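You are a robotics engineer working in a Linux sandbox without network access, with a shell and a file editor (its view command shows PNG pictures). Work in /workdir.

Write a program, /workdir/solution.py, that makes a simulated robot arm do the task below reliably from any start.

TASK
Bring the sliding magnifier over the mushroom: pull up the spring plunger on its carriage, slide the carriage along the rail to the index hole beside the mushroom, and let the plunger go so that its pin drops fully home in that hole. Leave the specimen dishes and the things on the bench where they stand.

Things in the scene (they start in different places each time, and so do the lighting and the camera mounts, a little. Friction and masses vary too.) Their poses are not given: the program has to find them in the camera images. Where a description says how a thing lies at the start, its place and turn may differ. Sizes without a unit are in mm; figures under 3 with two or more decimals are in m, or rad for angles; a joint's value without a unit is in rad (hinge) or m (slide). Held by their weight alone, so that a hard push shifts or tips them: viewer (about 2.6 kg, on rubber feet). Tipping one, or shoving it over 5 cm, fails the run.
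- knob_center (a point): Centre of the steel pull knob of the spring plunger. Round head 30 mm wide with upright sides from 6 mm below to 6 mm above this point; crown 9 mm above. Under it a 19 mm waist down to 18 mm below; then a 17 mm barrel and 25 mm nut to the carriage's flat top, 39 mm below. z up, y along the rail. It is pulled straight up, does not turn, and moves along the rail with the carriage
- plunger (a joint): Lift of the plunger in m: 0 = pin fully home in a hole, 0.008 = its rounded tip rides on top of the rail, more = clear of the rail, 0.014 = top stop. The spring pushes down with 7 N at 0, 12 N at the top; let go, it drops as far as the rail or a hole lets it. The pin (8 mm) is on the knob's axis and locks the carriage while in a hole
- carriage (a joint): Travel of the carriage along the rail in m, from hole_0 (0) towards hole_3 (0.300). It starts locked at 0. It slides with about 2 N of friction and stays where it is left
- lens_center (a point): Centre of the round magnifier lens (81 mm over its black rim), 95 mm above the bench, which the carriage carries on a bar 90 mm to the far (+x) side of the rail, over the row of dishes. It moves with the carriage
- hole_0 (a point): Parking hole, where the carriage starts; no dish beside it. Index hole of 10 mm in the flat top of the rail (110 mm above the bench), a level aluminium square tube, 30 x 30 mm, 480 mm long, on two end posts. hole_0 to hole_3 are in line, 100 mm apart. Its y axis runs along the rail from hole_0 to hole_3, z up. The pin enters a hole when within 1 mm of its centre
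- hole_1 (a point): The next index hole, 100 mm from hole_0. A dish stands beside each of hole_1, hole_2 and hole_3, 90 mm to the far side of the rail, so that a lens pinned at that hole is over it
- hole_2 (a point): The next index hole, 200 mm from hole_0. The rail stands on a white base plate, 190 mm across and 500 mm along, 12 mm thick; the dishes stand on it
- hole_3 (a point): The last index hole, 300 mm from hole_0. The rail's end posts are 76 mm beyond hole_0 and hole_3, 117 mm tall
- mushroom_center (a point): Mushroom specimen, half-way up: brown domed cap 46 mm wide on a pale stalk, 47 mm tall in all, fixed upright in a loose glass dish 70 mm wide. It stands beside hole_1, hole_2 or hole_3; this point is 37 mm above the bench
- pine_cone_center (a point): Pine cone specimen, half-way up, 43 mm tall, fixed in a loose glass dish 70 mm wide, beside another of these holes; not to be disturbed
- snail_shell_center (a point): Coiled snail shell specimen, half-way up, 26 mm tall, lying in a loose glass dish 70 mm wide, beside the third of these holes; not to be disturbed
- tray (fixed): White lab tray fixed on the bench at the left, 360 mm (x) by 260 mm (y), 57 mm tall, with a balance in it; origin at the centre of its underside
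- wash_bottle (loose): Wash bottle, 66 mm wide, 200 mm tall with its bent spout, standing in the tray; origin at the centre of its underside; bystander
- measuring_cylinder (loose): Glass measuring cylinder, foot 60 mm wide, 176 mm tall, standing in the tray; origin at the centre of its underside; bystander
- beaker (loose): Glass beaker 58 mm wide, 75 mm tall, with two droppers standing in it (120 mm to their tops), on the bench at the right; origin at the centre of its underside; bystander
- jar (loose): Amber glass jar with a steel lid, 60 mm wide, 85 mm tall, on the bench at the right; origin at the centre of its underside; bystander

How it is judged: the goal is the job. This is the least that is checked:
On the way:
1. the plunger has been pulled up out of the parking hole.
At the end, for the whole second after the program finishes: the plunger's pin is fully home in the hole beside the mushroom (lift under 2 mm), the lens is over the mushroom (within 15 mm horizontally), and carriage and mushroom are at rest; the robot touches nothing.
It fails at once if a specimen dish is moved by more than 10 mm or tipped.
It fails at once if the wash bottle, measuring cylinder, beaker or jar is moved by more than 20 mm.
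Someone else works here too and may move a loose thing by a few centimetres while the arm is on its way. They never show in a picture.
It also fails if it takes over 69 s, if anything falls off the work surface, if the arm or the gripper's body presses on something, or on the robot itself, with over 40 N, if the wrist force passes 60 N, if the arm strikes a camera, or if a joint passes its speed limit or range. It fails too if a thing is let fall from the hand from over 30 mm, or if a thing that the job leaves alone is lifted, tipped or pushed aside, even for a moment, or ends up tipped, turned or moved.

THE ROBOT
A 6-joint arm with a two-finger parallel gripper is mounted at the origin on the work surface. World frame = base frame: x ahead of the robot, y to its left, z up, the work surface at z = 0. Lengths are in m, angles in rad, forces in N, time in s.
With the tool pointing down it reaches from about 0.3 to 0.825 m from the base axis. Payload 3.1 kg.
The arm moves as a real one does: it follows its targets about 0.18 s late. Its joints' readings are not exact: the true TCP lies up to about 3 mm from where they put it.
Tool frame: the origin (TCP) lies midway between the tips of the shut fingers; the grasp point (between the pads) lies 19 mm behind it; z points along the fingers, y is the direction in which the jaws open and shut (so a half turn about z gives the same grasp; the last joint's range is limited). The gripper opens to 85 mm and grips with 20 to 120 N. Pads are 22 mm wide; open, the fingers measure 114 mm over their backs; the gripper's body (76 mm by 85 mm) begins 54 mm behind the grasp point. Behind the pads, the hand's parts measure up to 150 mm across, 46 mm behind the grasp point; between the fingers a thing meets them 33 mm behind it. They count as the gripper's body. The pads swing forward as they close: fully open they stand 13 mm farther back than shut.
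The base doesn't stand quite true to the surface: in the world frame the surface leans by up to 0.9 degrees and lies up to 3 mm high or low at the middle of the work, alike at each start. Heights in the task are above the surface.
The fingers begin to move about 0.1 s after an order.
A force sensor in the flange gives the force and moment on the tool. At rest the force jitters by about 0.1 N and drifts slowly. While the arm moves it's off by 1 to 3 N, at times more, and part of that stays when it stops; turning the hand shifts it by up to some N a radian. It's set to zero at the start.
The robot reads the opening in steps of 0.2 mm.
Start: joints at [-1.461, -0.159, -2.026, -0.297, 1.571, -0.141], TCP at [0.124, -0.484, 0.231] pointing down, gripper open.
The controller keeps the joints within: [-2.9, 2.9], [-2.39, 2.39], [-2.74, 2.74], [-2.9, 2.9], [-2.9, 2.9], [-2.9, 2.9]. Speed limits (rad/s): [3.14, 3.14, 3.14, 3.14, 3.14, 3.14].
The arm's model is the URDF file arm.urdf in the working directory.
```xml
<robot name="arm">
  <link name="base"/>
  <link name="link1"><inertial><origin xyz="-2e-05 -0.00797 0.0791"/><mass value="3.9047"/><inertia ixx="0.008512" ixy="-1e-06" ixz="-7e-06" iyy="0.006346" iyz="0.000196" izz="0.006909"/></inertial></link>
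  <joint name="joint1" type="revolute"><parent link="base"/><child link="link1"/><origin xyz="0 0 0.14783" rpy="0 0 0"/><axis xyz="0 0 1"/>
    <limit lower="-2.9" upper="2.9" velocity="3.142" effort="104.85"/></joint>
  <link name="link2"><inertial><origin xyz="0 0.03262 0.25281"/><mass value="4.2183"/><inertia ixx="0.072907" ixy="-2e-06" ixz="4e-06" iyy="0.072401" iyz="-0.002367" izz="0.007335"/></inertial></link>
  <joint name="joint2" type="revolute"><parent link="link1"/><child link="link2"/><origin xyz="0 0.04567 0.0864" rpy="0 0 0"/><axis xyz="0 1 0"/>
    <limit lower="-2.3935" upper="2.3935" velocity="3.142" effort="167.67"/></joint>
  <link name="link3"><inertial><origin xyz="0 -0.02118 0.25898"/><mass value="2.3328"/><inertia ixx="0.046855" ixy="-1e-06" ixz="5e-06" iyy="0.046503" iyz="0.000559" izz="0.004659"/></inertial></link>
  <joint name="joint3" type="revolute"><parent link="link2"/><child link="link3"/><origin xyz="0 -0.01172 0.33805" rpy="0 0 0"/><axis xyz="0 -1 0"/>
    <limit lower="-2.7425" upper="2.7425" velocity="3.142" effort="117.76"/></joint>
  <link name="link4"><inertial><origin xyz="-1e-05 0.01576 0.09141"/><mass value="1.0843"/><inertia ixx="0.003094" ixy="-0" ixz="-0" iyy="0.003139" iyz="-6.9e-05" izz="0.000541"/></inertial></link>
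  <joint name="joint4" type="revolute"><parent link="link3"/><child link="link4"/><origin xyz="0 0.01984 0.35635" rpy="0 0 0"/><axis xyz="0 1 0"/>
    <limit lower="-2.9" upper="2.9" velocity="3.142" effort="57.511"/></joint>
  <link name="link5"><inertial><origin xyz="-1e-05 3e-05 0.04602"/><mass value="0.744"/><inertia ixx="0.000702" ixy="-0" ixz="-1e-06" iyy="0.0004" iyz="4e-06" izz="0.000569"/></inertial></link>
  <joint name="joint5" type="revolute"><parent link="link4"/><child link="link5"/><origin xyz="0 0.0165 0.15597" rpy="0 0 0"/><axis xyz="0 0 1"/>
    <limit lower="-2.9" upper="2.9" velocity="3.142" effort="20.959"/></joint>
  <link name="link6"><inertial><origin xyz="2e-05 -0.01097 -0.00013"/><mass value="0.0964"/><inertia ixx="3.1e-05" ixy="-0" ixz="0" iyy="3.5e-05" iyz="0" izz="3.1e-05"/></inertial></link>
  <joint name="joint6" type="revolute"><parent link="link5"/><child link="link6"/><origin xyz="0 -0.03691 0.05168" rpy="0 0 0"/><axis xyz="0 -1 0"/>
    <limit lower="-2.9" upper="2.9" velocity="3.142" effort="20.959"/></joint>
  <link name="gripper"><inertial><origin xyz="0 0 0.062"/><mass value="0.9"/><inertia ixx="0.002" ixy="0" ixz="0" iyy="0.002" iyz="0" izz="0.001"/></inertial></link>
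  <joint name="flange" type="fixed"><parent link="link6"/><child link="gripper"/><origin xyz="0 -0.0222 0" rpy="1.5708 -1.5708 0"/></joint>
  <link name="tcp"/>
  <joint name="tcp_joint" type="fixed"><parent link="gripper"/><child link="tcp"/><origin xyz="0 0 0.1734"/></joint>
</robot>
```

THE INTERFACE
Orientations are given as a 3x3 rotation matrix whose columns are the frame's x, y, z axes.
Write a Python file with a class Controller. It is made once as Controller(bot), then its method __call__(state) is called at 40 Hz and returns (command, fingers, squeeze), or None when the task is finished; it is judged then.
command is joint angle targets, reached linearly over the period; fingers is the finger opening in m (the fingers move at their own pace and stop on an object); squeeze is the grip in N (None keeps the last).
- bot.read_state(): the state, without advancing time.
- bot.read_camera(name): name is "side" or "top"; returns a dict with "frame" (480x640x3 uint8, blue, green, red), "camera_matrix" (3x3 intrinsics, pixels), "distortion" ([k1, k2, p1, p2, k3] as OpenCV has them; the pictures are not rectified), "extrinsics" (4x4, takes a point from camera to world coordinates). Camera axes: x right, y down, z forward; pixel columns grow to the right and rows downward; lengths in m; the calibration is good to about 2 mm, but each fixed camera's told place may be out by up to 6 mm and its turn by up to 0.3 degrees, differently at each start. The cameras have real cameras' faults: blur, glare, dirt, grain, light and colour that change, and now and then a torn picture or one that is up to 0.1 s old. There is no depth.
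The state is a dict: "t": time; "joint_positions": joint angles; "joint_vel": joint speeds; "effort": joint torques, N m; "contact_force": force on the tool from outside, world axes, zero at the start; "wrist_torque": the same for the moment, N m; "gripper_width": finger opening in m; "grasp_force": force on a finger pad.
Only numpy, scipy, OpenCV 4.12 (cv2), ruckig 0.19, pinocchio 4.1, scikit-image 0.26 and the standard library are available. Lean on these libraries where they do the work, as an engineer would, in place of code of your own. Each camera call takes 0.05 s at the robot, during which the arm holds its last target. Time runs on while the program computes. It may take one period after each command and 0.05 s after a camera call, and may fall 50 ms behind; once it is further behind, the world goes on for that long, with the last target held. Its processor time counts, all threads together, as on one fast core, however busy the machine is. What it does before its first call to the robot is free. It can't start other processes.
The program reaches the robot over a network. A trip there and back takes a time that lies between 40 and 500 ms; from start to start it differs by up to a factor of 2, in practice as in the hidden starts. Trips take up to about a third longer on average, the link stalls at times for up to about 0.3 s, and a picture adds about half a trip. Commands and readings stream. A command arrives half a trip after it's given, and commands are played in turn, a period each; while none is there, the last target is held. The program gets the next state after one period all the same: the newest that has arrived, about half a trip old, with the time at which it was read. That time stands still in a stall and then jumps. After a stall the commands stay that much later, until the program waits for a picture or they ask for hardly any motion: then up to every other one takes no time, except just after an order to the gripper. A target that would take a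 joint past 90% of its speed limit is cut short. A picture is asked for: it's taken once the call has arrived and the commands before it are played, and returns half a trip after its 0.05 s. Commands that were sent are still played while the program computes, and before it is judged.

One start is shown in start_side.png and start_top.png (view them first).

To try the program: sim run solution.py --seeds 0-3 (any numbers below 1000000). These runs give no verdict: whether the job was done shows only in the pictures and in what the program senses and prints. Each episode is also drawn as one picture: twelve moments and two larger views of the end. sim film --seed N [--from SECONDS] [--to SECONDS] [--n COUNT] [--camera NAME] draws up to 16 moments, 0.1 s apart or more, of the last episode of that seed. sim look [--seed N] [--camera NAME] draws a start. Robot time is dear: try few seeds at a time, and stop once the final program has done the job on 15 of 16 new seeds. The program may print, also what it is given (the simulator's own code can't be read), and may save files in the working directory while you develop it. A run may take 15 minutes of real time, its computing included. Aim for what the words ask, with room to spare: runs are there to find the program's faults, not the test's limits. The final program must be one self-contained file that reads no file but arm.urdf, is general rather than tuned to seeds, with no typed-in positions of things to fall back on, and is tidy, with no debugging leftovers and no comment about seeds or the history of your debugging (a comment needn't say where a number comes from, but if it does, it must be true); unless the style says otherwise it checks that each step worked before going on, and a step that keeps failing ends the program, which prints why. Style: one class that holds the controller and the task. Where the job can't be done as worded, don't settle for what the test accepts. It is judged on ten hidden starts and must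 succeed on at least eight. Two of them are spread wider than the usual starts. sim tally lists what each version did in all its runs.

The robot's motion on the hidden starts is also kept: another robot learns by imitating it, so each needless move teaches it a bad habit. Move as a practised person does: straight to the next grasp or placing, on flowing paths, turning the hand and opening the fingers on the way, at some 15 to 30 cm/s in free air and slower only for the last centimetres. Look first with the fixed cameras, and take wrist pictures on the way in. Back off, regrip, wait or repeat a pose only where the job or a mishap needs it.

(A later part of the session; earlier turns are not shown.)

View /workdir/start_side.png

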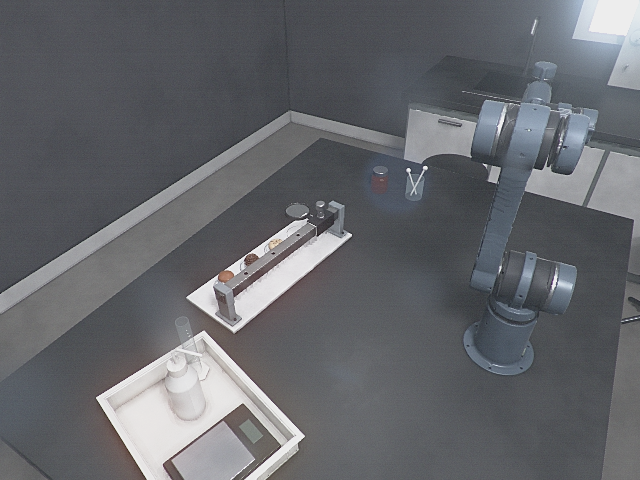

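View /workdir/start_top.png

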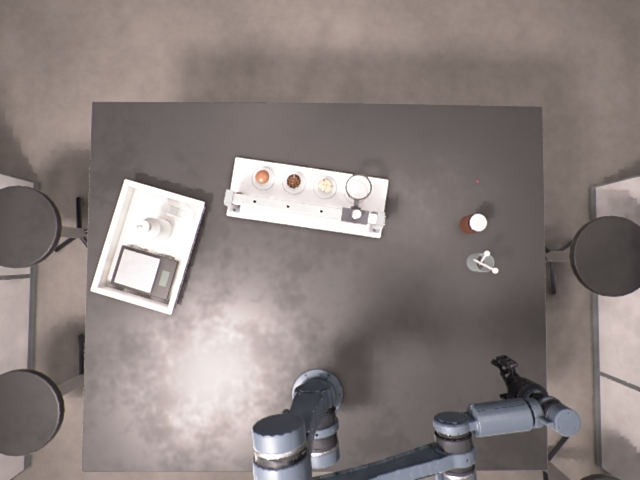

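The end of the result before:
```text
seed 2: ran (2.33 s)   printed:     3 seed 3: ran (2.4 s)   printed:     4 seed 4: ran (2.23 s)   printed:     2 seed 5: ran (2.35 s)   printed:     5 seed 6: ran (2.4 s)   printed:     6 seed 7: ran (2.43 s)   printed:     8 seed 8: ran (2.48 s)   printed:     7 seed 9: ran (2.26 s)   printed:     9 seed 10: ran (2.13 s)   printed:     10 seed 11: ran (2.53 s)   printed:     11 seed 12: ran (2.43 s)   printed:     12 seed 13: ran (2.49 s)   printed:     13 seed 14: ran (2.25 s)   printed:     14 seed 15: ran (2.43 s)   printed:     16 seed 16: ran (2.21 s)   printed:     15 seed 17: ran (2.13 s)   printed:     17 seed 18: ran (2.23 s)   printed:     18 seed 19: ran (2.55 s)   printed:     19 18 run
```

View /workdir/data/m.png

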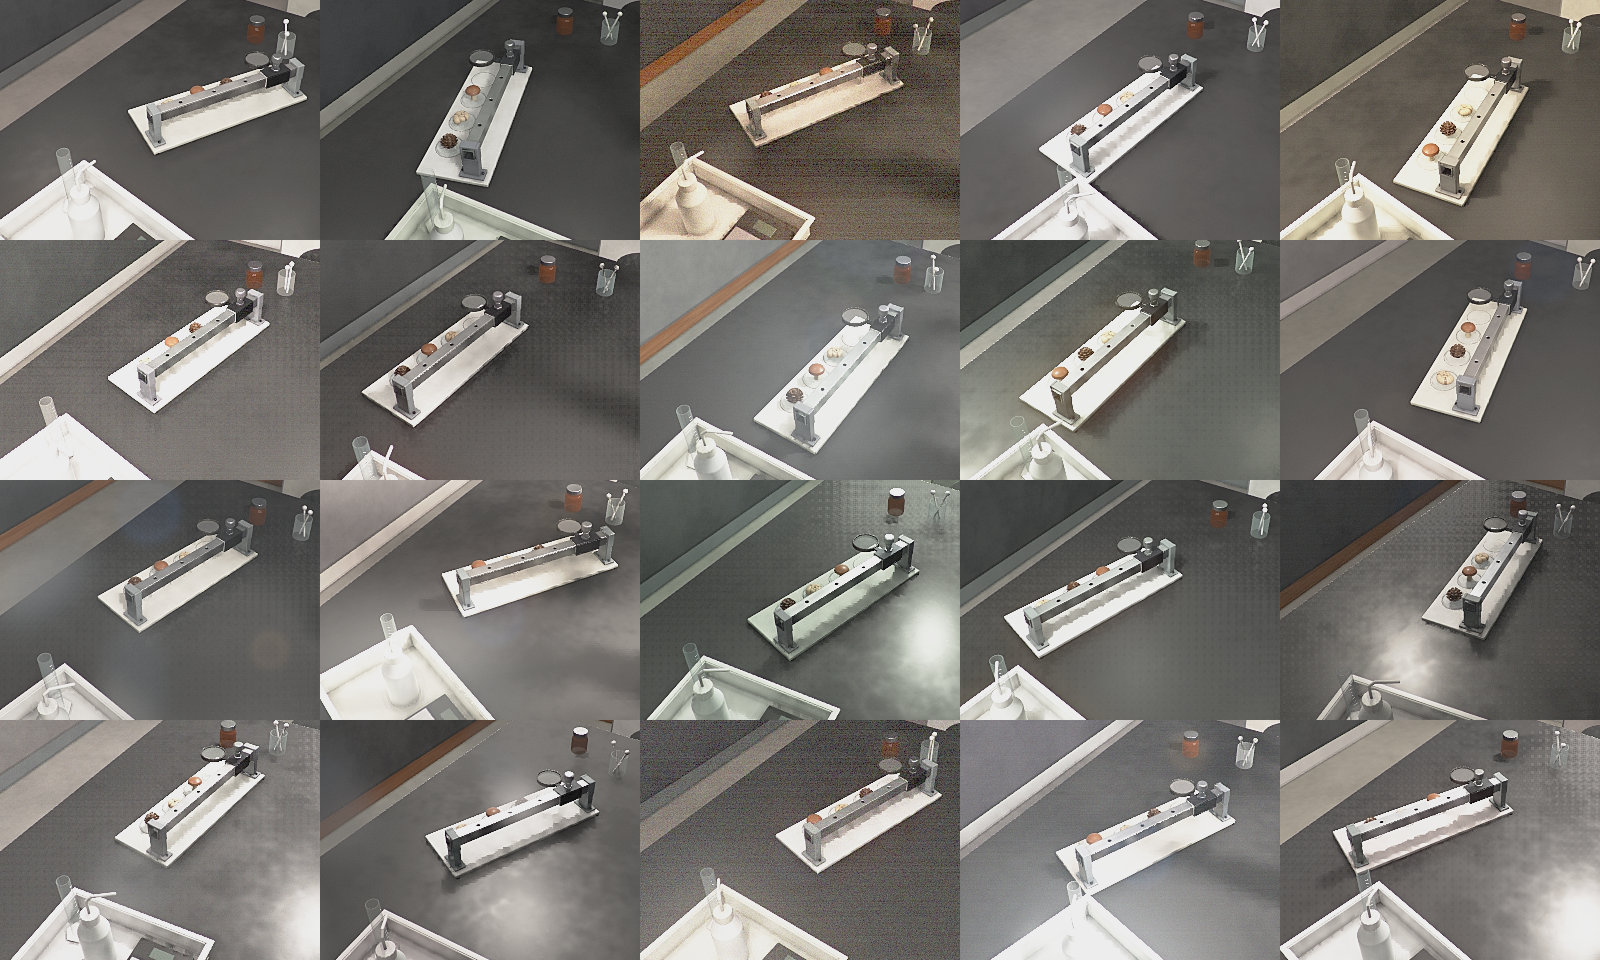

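```bash
cd /workdir; cat > vis.py <<'E'
import numpy as np, cv2, pickle, time
from scipy.ndimage import map_coordinates
from scipy.optimize import least_squares
from scipy.spatial.transform import Rotation as Rot
def project(shot,P):
    T=shot['extrinsics']; c=(P.reshape(-1,3)-T[:3,3])@T[:3,:3]
    x,y=c[:,0]/c[:,2],c[:,1]/c[:,2]; k1,k2,p1,p2,k3=shot['distortion']; r=x*x+y*y
    g=1+r*(k1+r*(k2+r*k3)); K=shot['camera_matrix']
    u=x*g+2*p1*x*y+p2*(r+2*x*x); v=y*g+p1*(r+2*y*y)+2*p2*x*y
    return np.stack([K[0,0]*u+K[0,2],K[1,1]*v+K[1,2]],-1).reshape(P.shape[:-1]+(2,))
def sample(img,uv):
    uv=uv.astype(np.float32)
    return cv2.remap(img,uv[...,0],uv[...,1],cv2.INTER_LINEAR,borderMode=cv2.BORDER_REPLICATE)
def coarse(shots):
    s=.005;n=220; c=np.array([.55,0.])
    g=(np.arange(n)-(n-1)/2)*s
    X,Y=np.meshgrid(g+c[0],g+c[1],indexing='ij')
    P=np.stack([X,Y,np.full_like(X,.012)],-1)
    gx=0;gy=0
    for sh in shots:
        gray=cv2.GaussianBlur(sh['frame'].astype(np.float32).mean(2),(0,0),.8)
        im=cv2.GaussianBlur(sample(gray,project(sh,P)),(0,0),1.2)
        a=cv2.Sobel(im,-1,0,1,scale=1/8);b=cv2.Sobel(im,-1,1,0,scale=1/8)
        m=np.hypot(a,b)+6
        gx=gx+a/m;gy=gy+b/m
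    best=(-9,)
    W,L=38,100
    for yaw in np.radians(np.arange(-70,71,2.)):
        co,si=np.cos(yaw),np.sin(yaw)
        M=cv2.getRotationMatrix2D(((n-1)/2,(n-1)/2),-np.degrees(yaw),1)
        a=cv2.warpAffine(co*gx+si*gy,M,(n,n)); b=cv2.warpAffine(-si*gx+co*gy,M,(n,n))
        a=cv2.boxFilter(a,-1,(L+1,1),normalize=False,borderType=cv2.BORDER_CONSTANT); b=cv2.boxFilter(b,-1,(1,W+1),normalize=False,borderType=cv2.BORDER_CONSTANT)
        sc=(a[:-W,L//2:-L//2]-a[W:,L//2:-L//2]+b[W//2:-W//2,:-L]-b[W//2:-W//2,L:])/(2*(W+L))/len(shots)
        i,j=np.unravel_index(sc.argmax(),sc.shape)
        if sc[i,j]>best[0]:
            u,v=g[i+W//2],g[j+L//2]
            best=(sc[i,j],c[0]+co*u-si*v,c[1]+si*u+co*v,yaw)
    return best
def load(k):
    d=pickle.load(open('data/cap_%03d.pkl'%k,'rb')); return d['top'][0],d['side'][0]
def W(p,P):
    c,s=np.cos(p[2]),np.sin(p[2]); return P@np.array([[c,s,0],[-s,c,0],[0,0,1]])+[p[0],p[1],0]
if __name__=='__main__':
    ims=[]
    for k in range(20):
        sh=load(k); t=time.time(); b=coarse(sh); t=time.time()-t
        print(k,np.round(b,3),np.round(coarse(sh[:1]),3),np.round(coarse(sh[1:]),3),round(t,3))
E
python vis.py
```

```text
0 [ 0.648  0.487 -0.094 -0.524] [ 0.808  0.496 -0.099 -0.524] [ 0.724  0.483 -0.091 -0.524] 0.189
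1 [0.797 0.607 0.045 0.279] [0.811 0.606 0.05  0.279] [0.799 0.609 0.04  0.279] 0.186
2 [ 0.754  0.585 -0.078 -0.489] [ 0.838  0.587 -0.085 -0.489] [ 0.717  0.585 -0.078 -0.489] 0.171
3 [ 0.754  0.602  0.031 -0.14 ] [ 0.835  0.602  0.026 -0.14 ] [ 0.698  0.603  0.035 -0.14 ] 0.16
4 [0.8   0.504 0.021 0.14 ] [0.816 0.505 0.016 0.14 ] [0.789 0.504 0.021 0.14 ] 0.22
5 [ 0.752  0.546 -0.053 -0.209] [ 0.817  0.545 -0.058 -0.209] [ 0.706  0.547 -0.048 -0.209] 0.195
6 [ 0.738  0.671  0.049 -0.07 ] [ 0.832  0.666  0.05  -0.07 ] [ 0.685  0.672  0.054 -0.07 ] 0.195
7 [ 0.779  0.484  0.035 -0.035] [ 0.842  0.484  0.035 -0.035] [ 0.718  0.479  0.035 -0.035] 0.194
8 [ 0.756  0.608  0.084 -0.07 ] [ 0.811  0.608  0.079 -0.07 ] [ 0.712  0.608  0.084 -0.07 ] 0.175
9 [ 0.68   0.542 -0.02   0.244] [ 0.76   0.551 -0.033  0.244] [ 0.805  0.541 -0.015  0.244] 0.176
10 [ 0.718  0.61  -0.079 -0.244] [ 0.838  0.613 -0.09  -0.244] [ 0.685  0.611 -0.075 -0.244] 0.177
11 [ 0.603  0.51  -0.109 -0.593] [ 0.606  0.503 -0.11  -0.593] [ 0.687  0.517 -0.107 -0.593] 0.173
12 [ 0.7    0.525  0.014 -0.244] [ 0.803  0.524  0.01  -0.279] [ 0.623  0.526  0.019 -0.244] 0.174
13 [ 0.724  0.675  0.065 -0.279] [ 0.814  0.68   0.064 -0.279] [ 0.734  0.668  0.064 -0.314] 0.152
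14 [ 0.721  0.552 -0.139  0.14 ] [ 0.766  0.547 -0.139  0.14 ] [ 0.692  0.553 -0.144  0.14 ] 0.167
15 [ 0.704  0.569 -0.131 -0.14 ] [ 0.792  0.564 -0.136 -0.14 ] [ 0.725  0.574 -0.132 -0.14 ] 0.199
16 [ 0.681  0.564 -0.047 -0.419] [ 0.771  0.569 -0.05  -0.419] [ 0.634  0.56  -0.045 -0.419] 0.183
17 [ 0.73   0.496 -0.127 -0.314] [ 0.817  0.492 -0.121 -0.314] [ 0.716  0.5   -0.128 -0.314] 0.163
18 [ 0.674  0.54   0.007 -0.419] [ 0.766  0.544  0.005 -0.419] [ 0.646  0.537  0.014 -0.419] 0.154
19 [ 0.728  0.667  0.018 -0.454] [ 0.804  0.667  0.018 -0.454] [ 0.688  0.672  0.016 -0.454] 0.161
```

```bash
cd /workdir; cat > geo.py <<'E'
from vis import *
def edges(sh,p,z=0.012):
    gray=cv2.GaussianBlur(sh['frame'].astype(np.float32).mean(2),(0,0),.7)
    pts=[];ns=[];ids=[]
    for k,(a,b,n) in enumerate([((-.095,-.24),(-.095,.24),(-1,0)),((.095,-.24),(.095,.24),(1,0)),((-.085,-.25),(.085,-.25),(0,-1)),((-.085,.25),(.085,.25),(0,1))]):
        N=60 if k<2 else 22
        for t in np.linspace(0,1,N):
            pts.append([*(np.array(a)*(1-t)+np.array(b)*t),z]);ns.append([*n,0]);ids.append(k)
    pts=np.array(pts);ns=np.array(ns,float);ids=np.array(ids)
    d=np.arange(-.016,.0161,.0005)
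    prof=sample(gray,project(sh,W(p,pts[:,None]+d[None,:,None]*ns[:,None])))
    g=-(prof[:,4:]-prof[:,:-4]); i=g.argmax(1)
    return pts,ns,ids,d[2:-2][i],g.max(1)
def refine(sh,p):
    p=np.array(p); ex=np.zeros(2)
    for it in range(3):
        pts,ns,ids,off,st=edges(sh,p)
        J=np.c_[ns[:,0],ns[:,1],-ns[:,0]*pts[:,1]+ns[:,1]*pts[:,0],ids<2,ids>=2]
        r=least_squares(lambda x:J@x-off,np.zeros(5),loss='cauchy',f_scale=.0007).x
        p=np.r_[W(p,np.r_[r[:2],0])[:2],p[2]+r[2]]
    return p,r[3:]
if __name__=='__main__':
    acc=[[],[]];poses=[]
    for k in range(20):
        sh=load(k); b=coarse(sh)[1:]
        o=[refine(s,b) for s in sh]; poses.append([a[0] for a in o])
        print(k,np.round(o[0][0]*[1e3,1e3,57.3],1),'diff',np.round((o[1][0]-o[0][0])*[1e3,1e3,57.3],2),np.round(o[0][1]*1e3,1),np.round(o[1][1]*1e3,1))
        X,Y=np.meshgrid(np.arange(.12,-.12,-.0005),np.arange(.29,-.29,-.0005),indexing='ij')
        for c in (0,1):
            acc[c].append(sample(sh[c]['frame'],project(sh[c],W(o[c][0],np.stack([X,Y,0*X+.11],-1)))))
    pickle.dump(poses,open('data/poses.pkl','wb'))
    cv2.imwrite('data/m.png',np.vstack([np.mean(a,0) for a in acc]))
E
python geo.py
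```

View /workdir/data/m.png

```text
0 [497.1 -97.4 -30.2] diff [-16.94   5.63  -0.03] [ 0.4 -0.4] [2.5 2.9]
1 [606.9  48.4  16.8] diff [-0.69 -5.4  -0.11] [1.8 0.8] [0.1 1.2]
2 [586.3 -85.8 -28.7] diff [-1.85  9.77  0.07] [ 0.5 -0.9] [ 2.9 -2.3]
3 [601.3  26.6  -7.7] diff [ 0.92  7.98 -0.1 ] [0.9 1.1] [1.3 0.7]
4 [503.6  17.8   8.6] diff [-0.59  3.44 -0.04] [0.4 0.4] [0.7 4. ]
5 [548.1 -57.  -12.3] diff [-1.09  4.28 -0.02] [1.4 0.1] [3.3 1.1]
6 [666.2  48.4  -3.4] diff [ 3.74  1.61 -0.43] [1.7 0.6] [3.9 1. ]
7 [485.9  35.9  -1.8] diff [-5.26 -2.91  0.06] [0.7 0.9] [1.6 0.2]
8 [607.1  77.6  -3.9] diff [ 2.66  5.38 -0.06] [1.1 0.7] [0.8 1.3]
9 [550.6 -30.7  13.6] diff [-12.39  18.48   0.37] [2.1 2. ] [-1.1 -1.8]
10 [614.5 -88.2 -13.7] diff [-5.99 12.65 -0.12] [ 0.8 -0.1] [ 2.5 -1.7]
11 [ 505.  -108.8  -34.4] diff [10.35  3.55 -0.17] [1.9 1.6] [ 4.1 -0.6]
12 [525.   12.4 -15.4] diff [1.34 1.93 0.49] [0.2 0.1] [1. 0.]
13 [679.   66.4 -16.5] diff [-10.52   0.28  -0.04] [1. 1.] [ 1.8 -0.1]
14 [ 549.  -137.7    7.9] diff [ 3.43 -4.55 -0.05] [0.5 0.4] [0.6 0.7]
15 [ 562.  -133.7   -7.8] diff [11.8   5.56  0.17] [1.1 0.8] [ 1.8 -6.5]
16 [567.1 -51.2 -23.6] diff [-6.89  3.76 -0.41] [0.7 0.9] [ 0.  -1.8]
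17 [ 494.  -122.4  -17.3] diff [ 6.17 -8.93 -0.05] [1.4 0.2] [3.8 2.6]
18 [542.8   3.9 -24. ] diff [-5.82  9.94 -0.4 ] [1.9 1. ] [ 3.3 -1.8]
19 [666.6  19.6 -25.4] diff [ 5.06 -5.41 -0.49] [ 0.1 -0.2] [1.9 0.9]
[ WARN:0@11.096] global loadsave.cpp:1063 imwrite_ Unsupported depth image for selected encoder is fallbacked to CV_8U.
```

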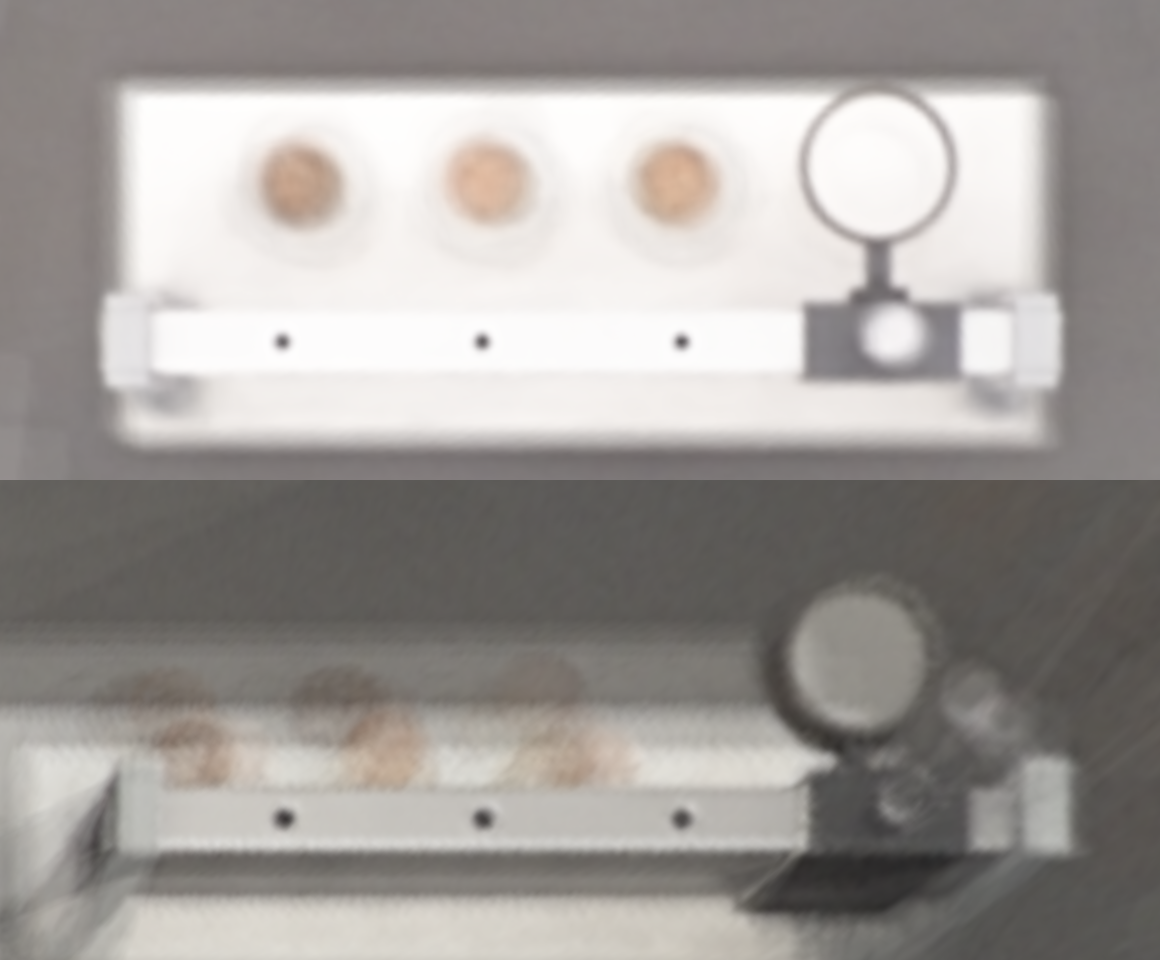

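```bash
cd /workdir; cat > mk_probe.py <<'E'
v=open('vis.py').read().split("if __name__")[0]; g=open('geo.py').read().split("if __name__")[0].replace('from vis import *','')
import sys
open('probe.py','w').write(v+g+'''
import pinocchio as pin, os
class Controller:
    def __init__(s,bot):
        s.bot=bot; s.m=pin.buildModelFromUrdf('arm.urdf'); s.d=s.m.createData(); s.f=s.m.getFrameId('tcp')
        s.g=s.task(); s.log=[]; s.w=.085; s.sq=20; s.tag=''; s.shots=[]
    def fk(s,q):
        pin.framesForwardKinematics(s.m,s.d,q); M=s.d.oMf[s.f]; return M.translation.copy(),M.rotation.copy()
    def ik(s,p,R):
        q=s.q.copy()
        for i in range(4):
            a,B=s.fk(q); J=pin.computeFrameJacobian(s.m,s.d,q,s.f,pin.LOCAL_WORLD_ALIGNED)
            q+=np.linalg.solve(J,np.r_[p-a,pin.log3(R@B.T)])
        return q
    def __call__(s,st):
        s.st=st; s.F=st['contact_force']; s.x=s.fk(st['joint_positions'])[0]
        try: next(s.g)
        except StopIteration:
            pickle.dump((s.log,s.shots,s.pose),open('/workdir/data/probe.pkl','wb')); return None
        s.q=s.ik(s.p,s.R); s.log.append(dict(st,cmd=s.p.copy(),x=s.x,w=s.w,tag=s.tag,qc=s.q))
        return s.q,s.w,s.sq
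    def move(s,p,T,R=None):
        p0,R0=s.p.copy(),s.R.copy(); r=pin.log3((R0 if R is None else R)@R0.T); n=int(T*40)
        for i in range(1,n+1):
            u=i/n; u=u**3*(10-15*u+6*u*u); s.p=p0+u*(p-p0); s.R=pin.exp3(r*u)@R0; yield
    def wait(s,T):
        for i in range(int(T*40)): yield
    def task(s):
        s.q=s.st['joint_positions'].copy(); s.p,s.R=s.fk(s.q); print(s.R)
        sh=[s.bot.read_camera(c) for c in ('top','side')]; b=coarse(sh)[1:]
        p=.6*refine(sh[0],b)[0]+.4*refine(sh[1],b)[0]; s.pose=p; s.shots.append(sh)
        k=W(p,np.array([-.05,-.15,.156])); ey=np.array([-np.sin(p[2]),np.cos(p[2]),0]); ez=np.array([0,0,1.]); ex=np.cross(ey,ez)
        y=ey if ey@s.R[:,1]>0 else -ey
        R=np.c_[np.cross(y,-ez),y,-ez]; s.w=.056
        yield from s.move(k+ez*.035,2.4,R)
        s.shots.append([s.bot.read_camera(c) for c in ('top','side')])
        yield from s.move(k-ez*.017,1.)
        yield from s.wait(.8)
'''+open(sys.argv[1]).read())
E
cat > body1.txt <<'E'
        s.tag='close'; F0=s.F.copy()
        while s.w>.028 and abs((s.F-F0)@ey)<1.: s.w-=.004/40; yield
        yield from s.wait(.8)
        s.tag='centre'; sg=np.sign((s.F-F0)@ey); w=s.st['gripper_width']; print(w,s.F-F0)
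        yield from s.move(s.p+sg*ey*(w-.030)/2,.6); yield from s.wait(.7)
        s.tag='grip'
        while s.w>.026: s.w-=.006/40; yield
        s.w=0.02; s.sq=40
        yield from s.wait(1.)
        s.tag='stiff'; p0=s.p.copy()
        for e in (ex*.0005,-ex*.0005,0*ex):
            yield from s.move(p0+e,.2); yield from s.wait(.6)
        s.tag='lift'
        yield from s.move(p0+ez*.011,2.5); yield from s.wait(.8)
        s.tag='slide'
        yield from s.move(s.p+ey*.05,1.5); yield from s.wait(.8)
        s.tag='lower'
        for i in range(120):
            if (s.F-F0)[2]>-3: break
            s.p=s.p-ez*.002/40; yield
        yield from s.wait(.8)
        s.tag='open'; s.w=.056
        yield from s.wait(.8)
        yield from s.move(s.p+ez*.06,.8)
E
cat > plot.py <<'E'
import numpy as np,cv2
def plot(t,rows,fn,tags=None,Wd=1500,H=200):
    out=[]
    for name,Y in rows:
        Y=np.asarray(Y,float).reshape(len(t),-1); im=np.full((H,Wd,3),255,np.uint8); lo,hi=np.nanmin(Y),np.nanmax(Y); hi+=1e-9
        X=60+(t-t[0])/(t[-1]-t[0])*(Wd-70); fy=lambda v:H-8-(v-lo)/(hi-lo)*(H-22)
        st=10**np.floor(np.log10(hi-lo)); st=st/(1 if (hi-lo)/st>5 else 2 if (hi-lo)/st>2 else 5)
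        for v in np.arange(np.ceil(lo/st)*st,hi,st):
            cv2.line(im,(60,int(fy(v))),(Wd,int(fy(v))),(225,)*3); cv2.putText(im,'%.4g'%round(v,6),(2,int(fy(v))+4),0,.4,(0,0,0))
        for v in range(int(t[0])+1,int(t[-1])+1):
            x=int(np.interp(v,t,X)); cv2.line(im,(x,0),(x,H),(235,)*3); cv2.putText(im,str(v),(x,H-1),0,.35,(0,0,0))
        if tags:
            for i in range(1,len(t)):
                if tags[i]!=tags[i-1]: cv2.line(im,(int(X[i]),0),(int(X[i]),H),(150,)*3); cv2.putText(im,tags[i],(int(X[i]),24),0,.4,(90,0,90))
        for j in range(Y.shape[1]): cv2.polylines(im,[np.c_[X,fy(Y[:,j])].astype(np.int32)],False,[(0,0,255),(0,160,0),(255,0,0),(0,0,0)][j%4],1,cv2.LINE_AA)
        cv2.putText(im,name,(64,11),0,.45,(0,0,0)); out.append(im)
    cv2.imwrite(fn,np.vstack(out))
E
cat > pp.py <<'E'
import pickle; from plot import *
L,sh,p=pickle.load(open('data/probe.pkl','rb'))
c,s=np.cos(p[2]),np.sin(p[2]); B=np.array([[c,-s,0],[s,c,0],[0,0,1]])
A=lambda k:np.array([l[k] for l in L]); t=np.arange(len(L))/40; i0=[l['tag'] for l in L].index('close')
x=(A('x')-L[i0]['cmd'])@B*1e3; cm=(A('cmd')-L[i0]['cmd'])@B*1e3; F=A('contact_force')@B
S=slice(i0-30,-25)
plot(t,[('F',F),('M',A('wrist_torque')@B)],'data/p0.png')
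plot(t[S],[('F',F[S]),('x',np.c_[cm[S,0],x[S,0]]),('y',np.c_[cm[S,1],x[S,1]].clip(-12,12)),('z',np.c_[cm[S,2],x[S,2]].clip(-5,15)),('w',np.c_[A('w'),A('gripper_width')][S]*1e3),('grasp',A('grasp_force')[S])],'data/p.png',[l['tag'] for l in L][S])
E
python mk_probe.py body1.txt; sim run probe.py --seeds 0; python pp.py; ls pics
```

View /workdir/data/p.png

```text
seed 0: ran (29.21 s, 0.05 s of it while the program computed)
  peaks (forces smoothed over 0.04 s; joint_speed as a share of its limit): {'wrist_N': 13.78, 'joint_speed': 0.2}
  printed:
    [[ 0.2504701  -0.96812298  0.00162238]
     [-0.96802677 -0.25042072  0.01461652]
     [-0.01374431 -0.00523151 -0.99989186]]
    0.0351 [-0.16530842 -0.65427242  0.29794031]
seed 0 drawn, picture: /workdir/pics/film_21_0.png
1 run
film_21_0.png
look_1.png
look_10.png
look_11.png
look_12.png
look_13.png
look_14.png
look_15.png
look_16.png
look_17.png
look_18.png
look_2.png
look_3.png
look_4.png
look_5.png
look_6.png
look_7.png
look_8.png
look_9.png
```

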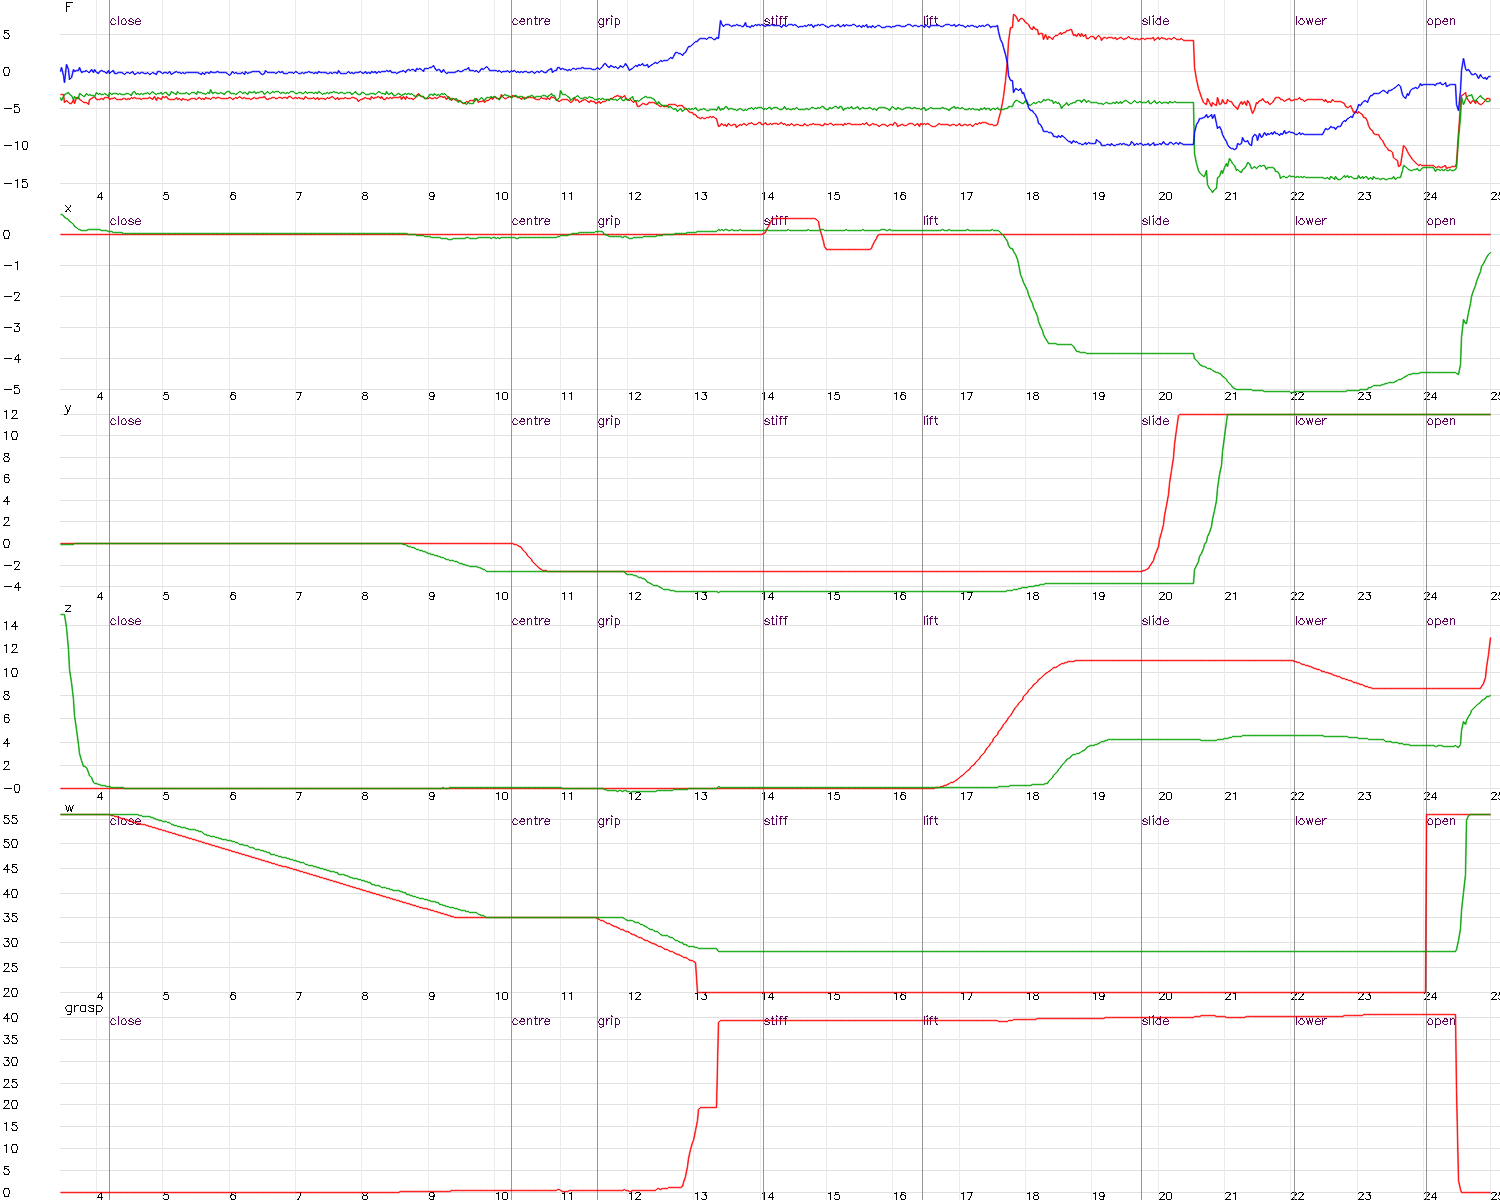

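View /workdir/pics/film_21_0.png

```bash
cd /workdir; sim tally; cat > a.py <<'E'
import pickle,cv2; from plot import *
L,sh,p=pickle.load(open('data/probe.pkl','rb'))
A=lambda k:np.array([l[k] for l in L]); t=np.arange(len(L))/40
q=A('joint_positions');qc=A('qc');e=A('effort');i0=[l['tag'] for l in L].index('close')
S=slice(i0,-25)
plot(t[S],[('q%d'%j,np.c_[qc[S,j]-qc[i0,j],q[S,j]-qc[i0,j]].clip(-.04,.04)*1e3) for j in range(6)]+[('eff',e[S,:3]-e[i0,:3]),('eff',e[S,3:]-e[i0,3:])],'data/p.png',[l['tag'] for l in L][S],H=160)
print(qc[i0]); print((t-A('t'))[::20].round(2))
cv2.imwrite('data/m.png',np.hstack([cv2.resize(sh[1][0]['frame'][140:340,260:480],None,fx=3.5,fy=3.5,interpolation=cv2.INTER_CUBIC),cv2.resize(sh[1][1]['frame'][110:310,250:470],None,fx=3.5,fy=3.5,interpolation=cv2.INTER_CUBIC)]))
E
python a.py; cp data/probe.pkl data/probe1.pkl
```

View /workdir/data/p.png

View /workdir/data/m.png

View /workdir/data/p0.png

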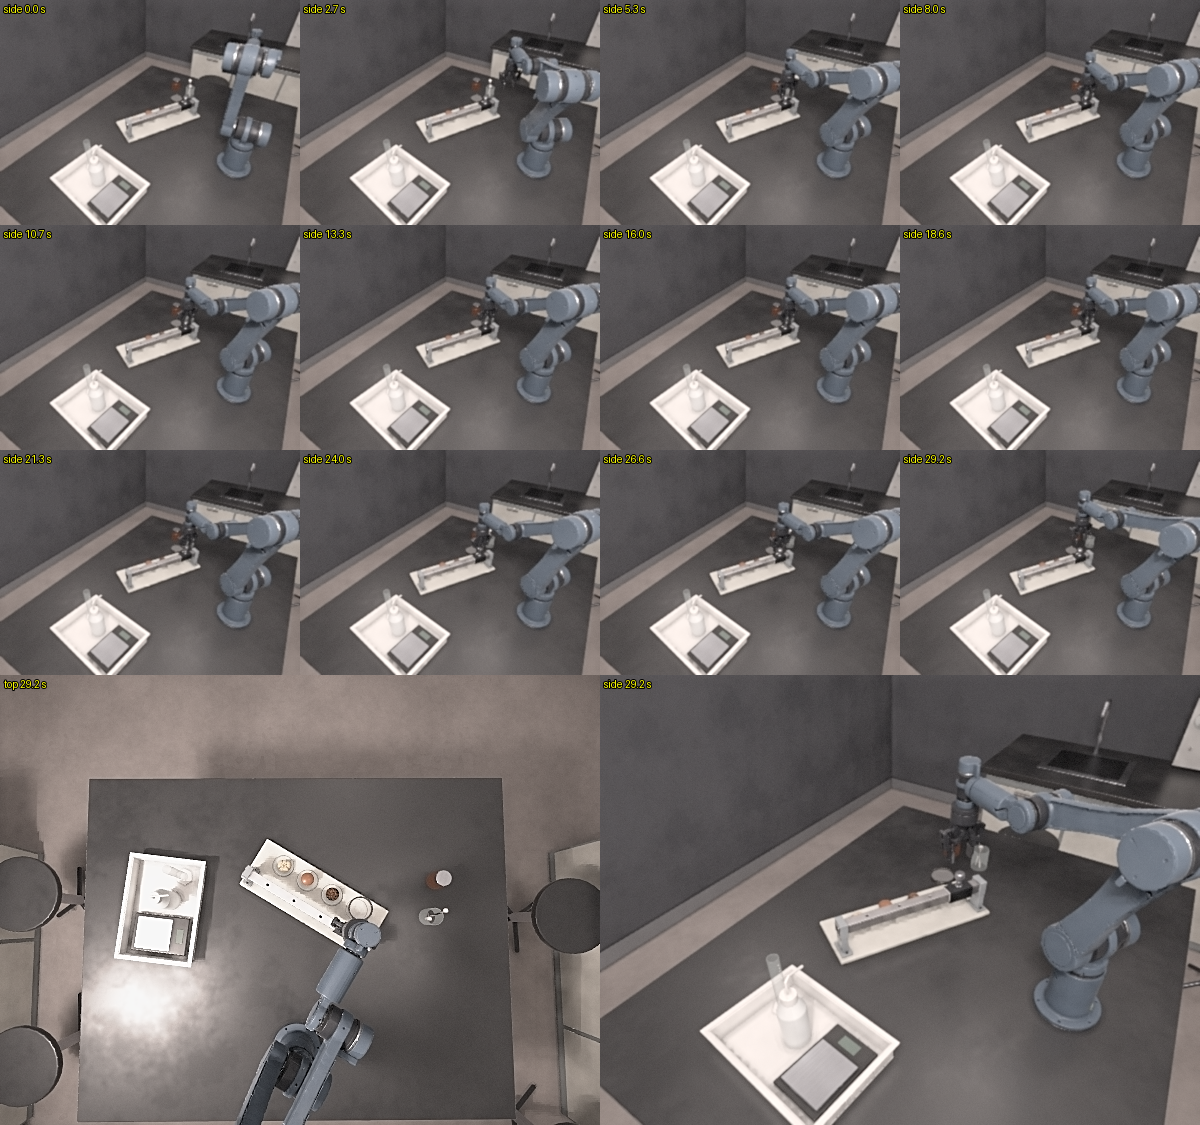

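```text
version 1, cap.py: 2 runs, on seeds 0-1; peak wrist force 0 N, highest fall 0 mm, largest shift of a thing to be left alone 0 mm
version 2, cap.py: 18 runs, on seeds 2-19; peak wrist force 0 N, highest fall 0 mm, largest shift of a thing to be left alone 0 mm
version 3, probe.py: 1 runs, on seeds 0; peak wrist force 14 N, highest fall 0 mm, largest shift of a thing to be left alone 42 mm
The program as it stands hasn't run.
[-0.66023749 -0.28517639 -2.4087973  -0.55282507  1.57079269 -0.13212462]
[ 0.   -0.79 -0.8  -0.8  -0.83 -1.74 -1.78 -1.78 -1.81 -1.8  -1.81 -1.76
 -1.78 -1.8  -1.81 -1.82 -1.79 -1.79 -1.82 -1.81 -1.78 -1.82 -1.81 -1.81
 -1.81 -1.82 -1.78 -1.79 -1.78 -1.79 -1.77 -1.8  -1.8  -1.81 -1.81 -1.82
 -1.8  -1.82 -1.79 -1.8  -1.8  -1.65 -1.8  -1.77 -1.81 -1.81 -1.82 -1.77
 -1.78 -1.78 -1.81 -1.8 ]
```

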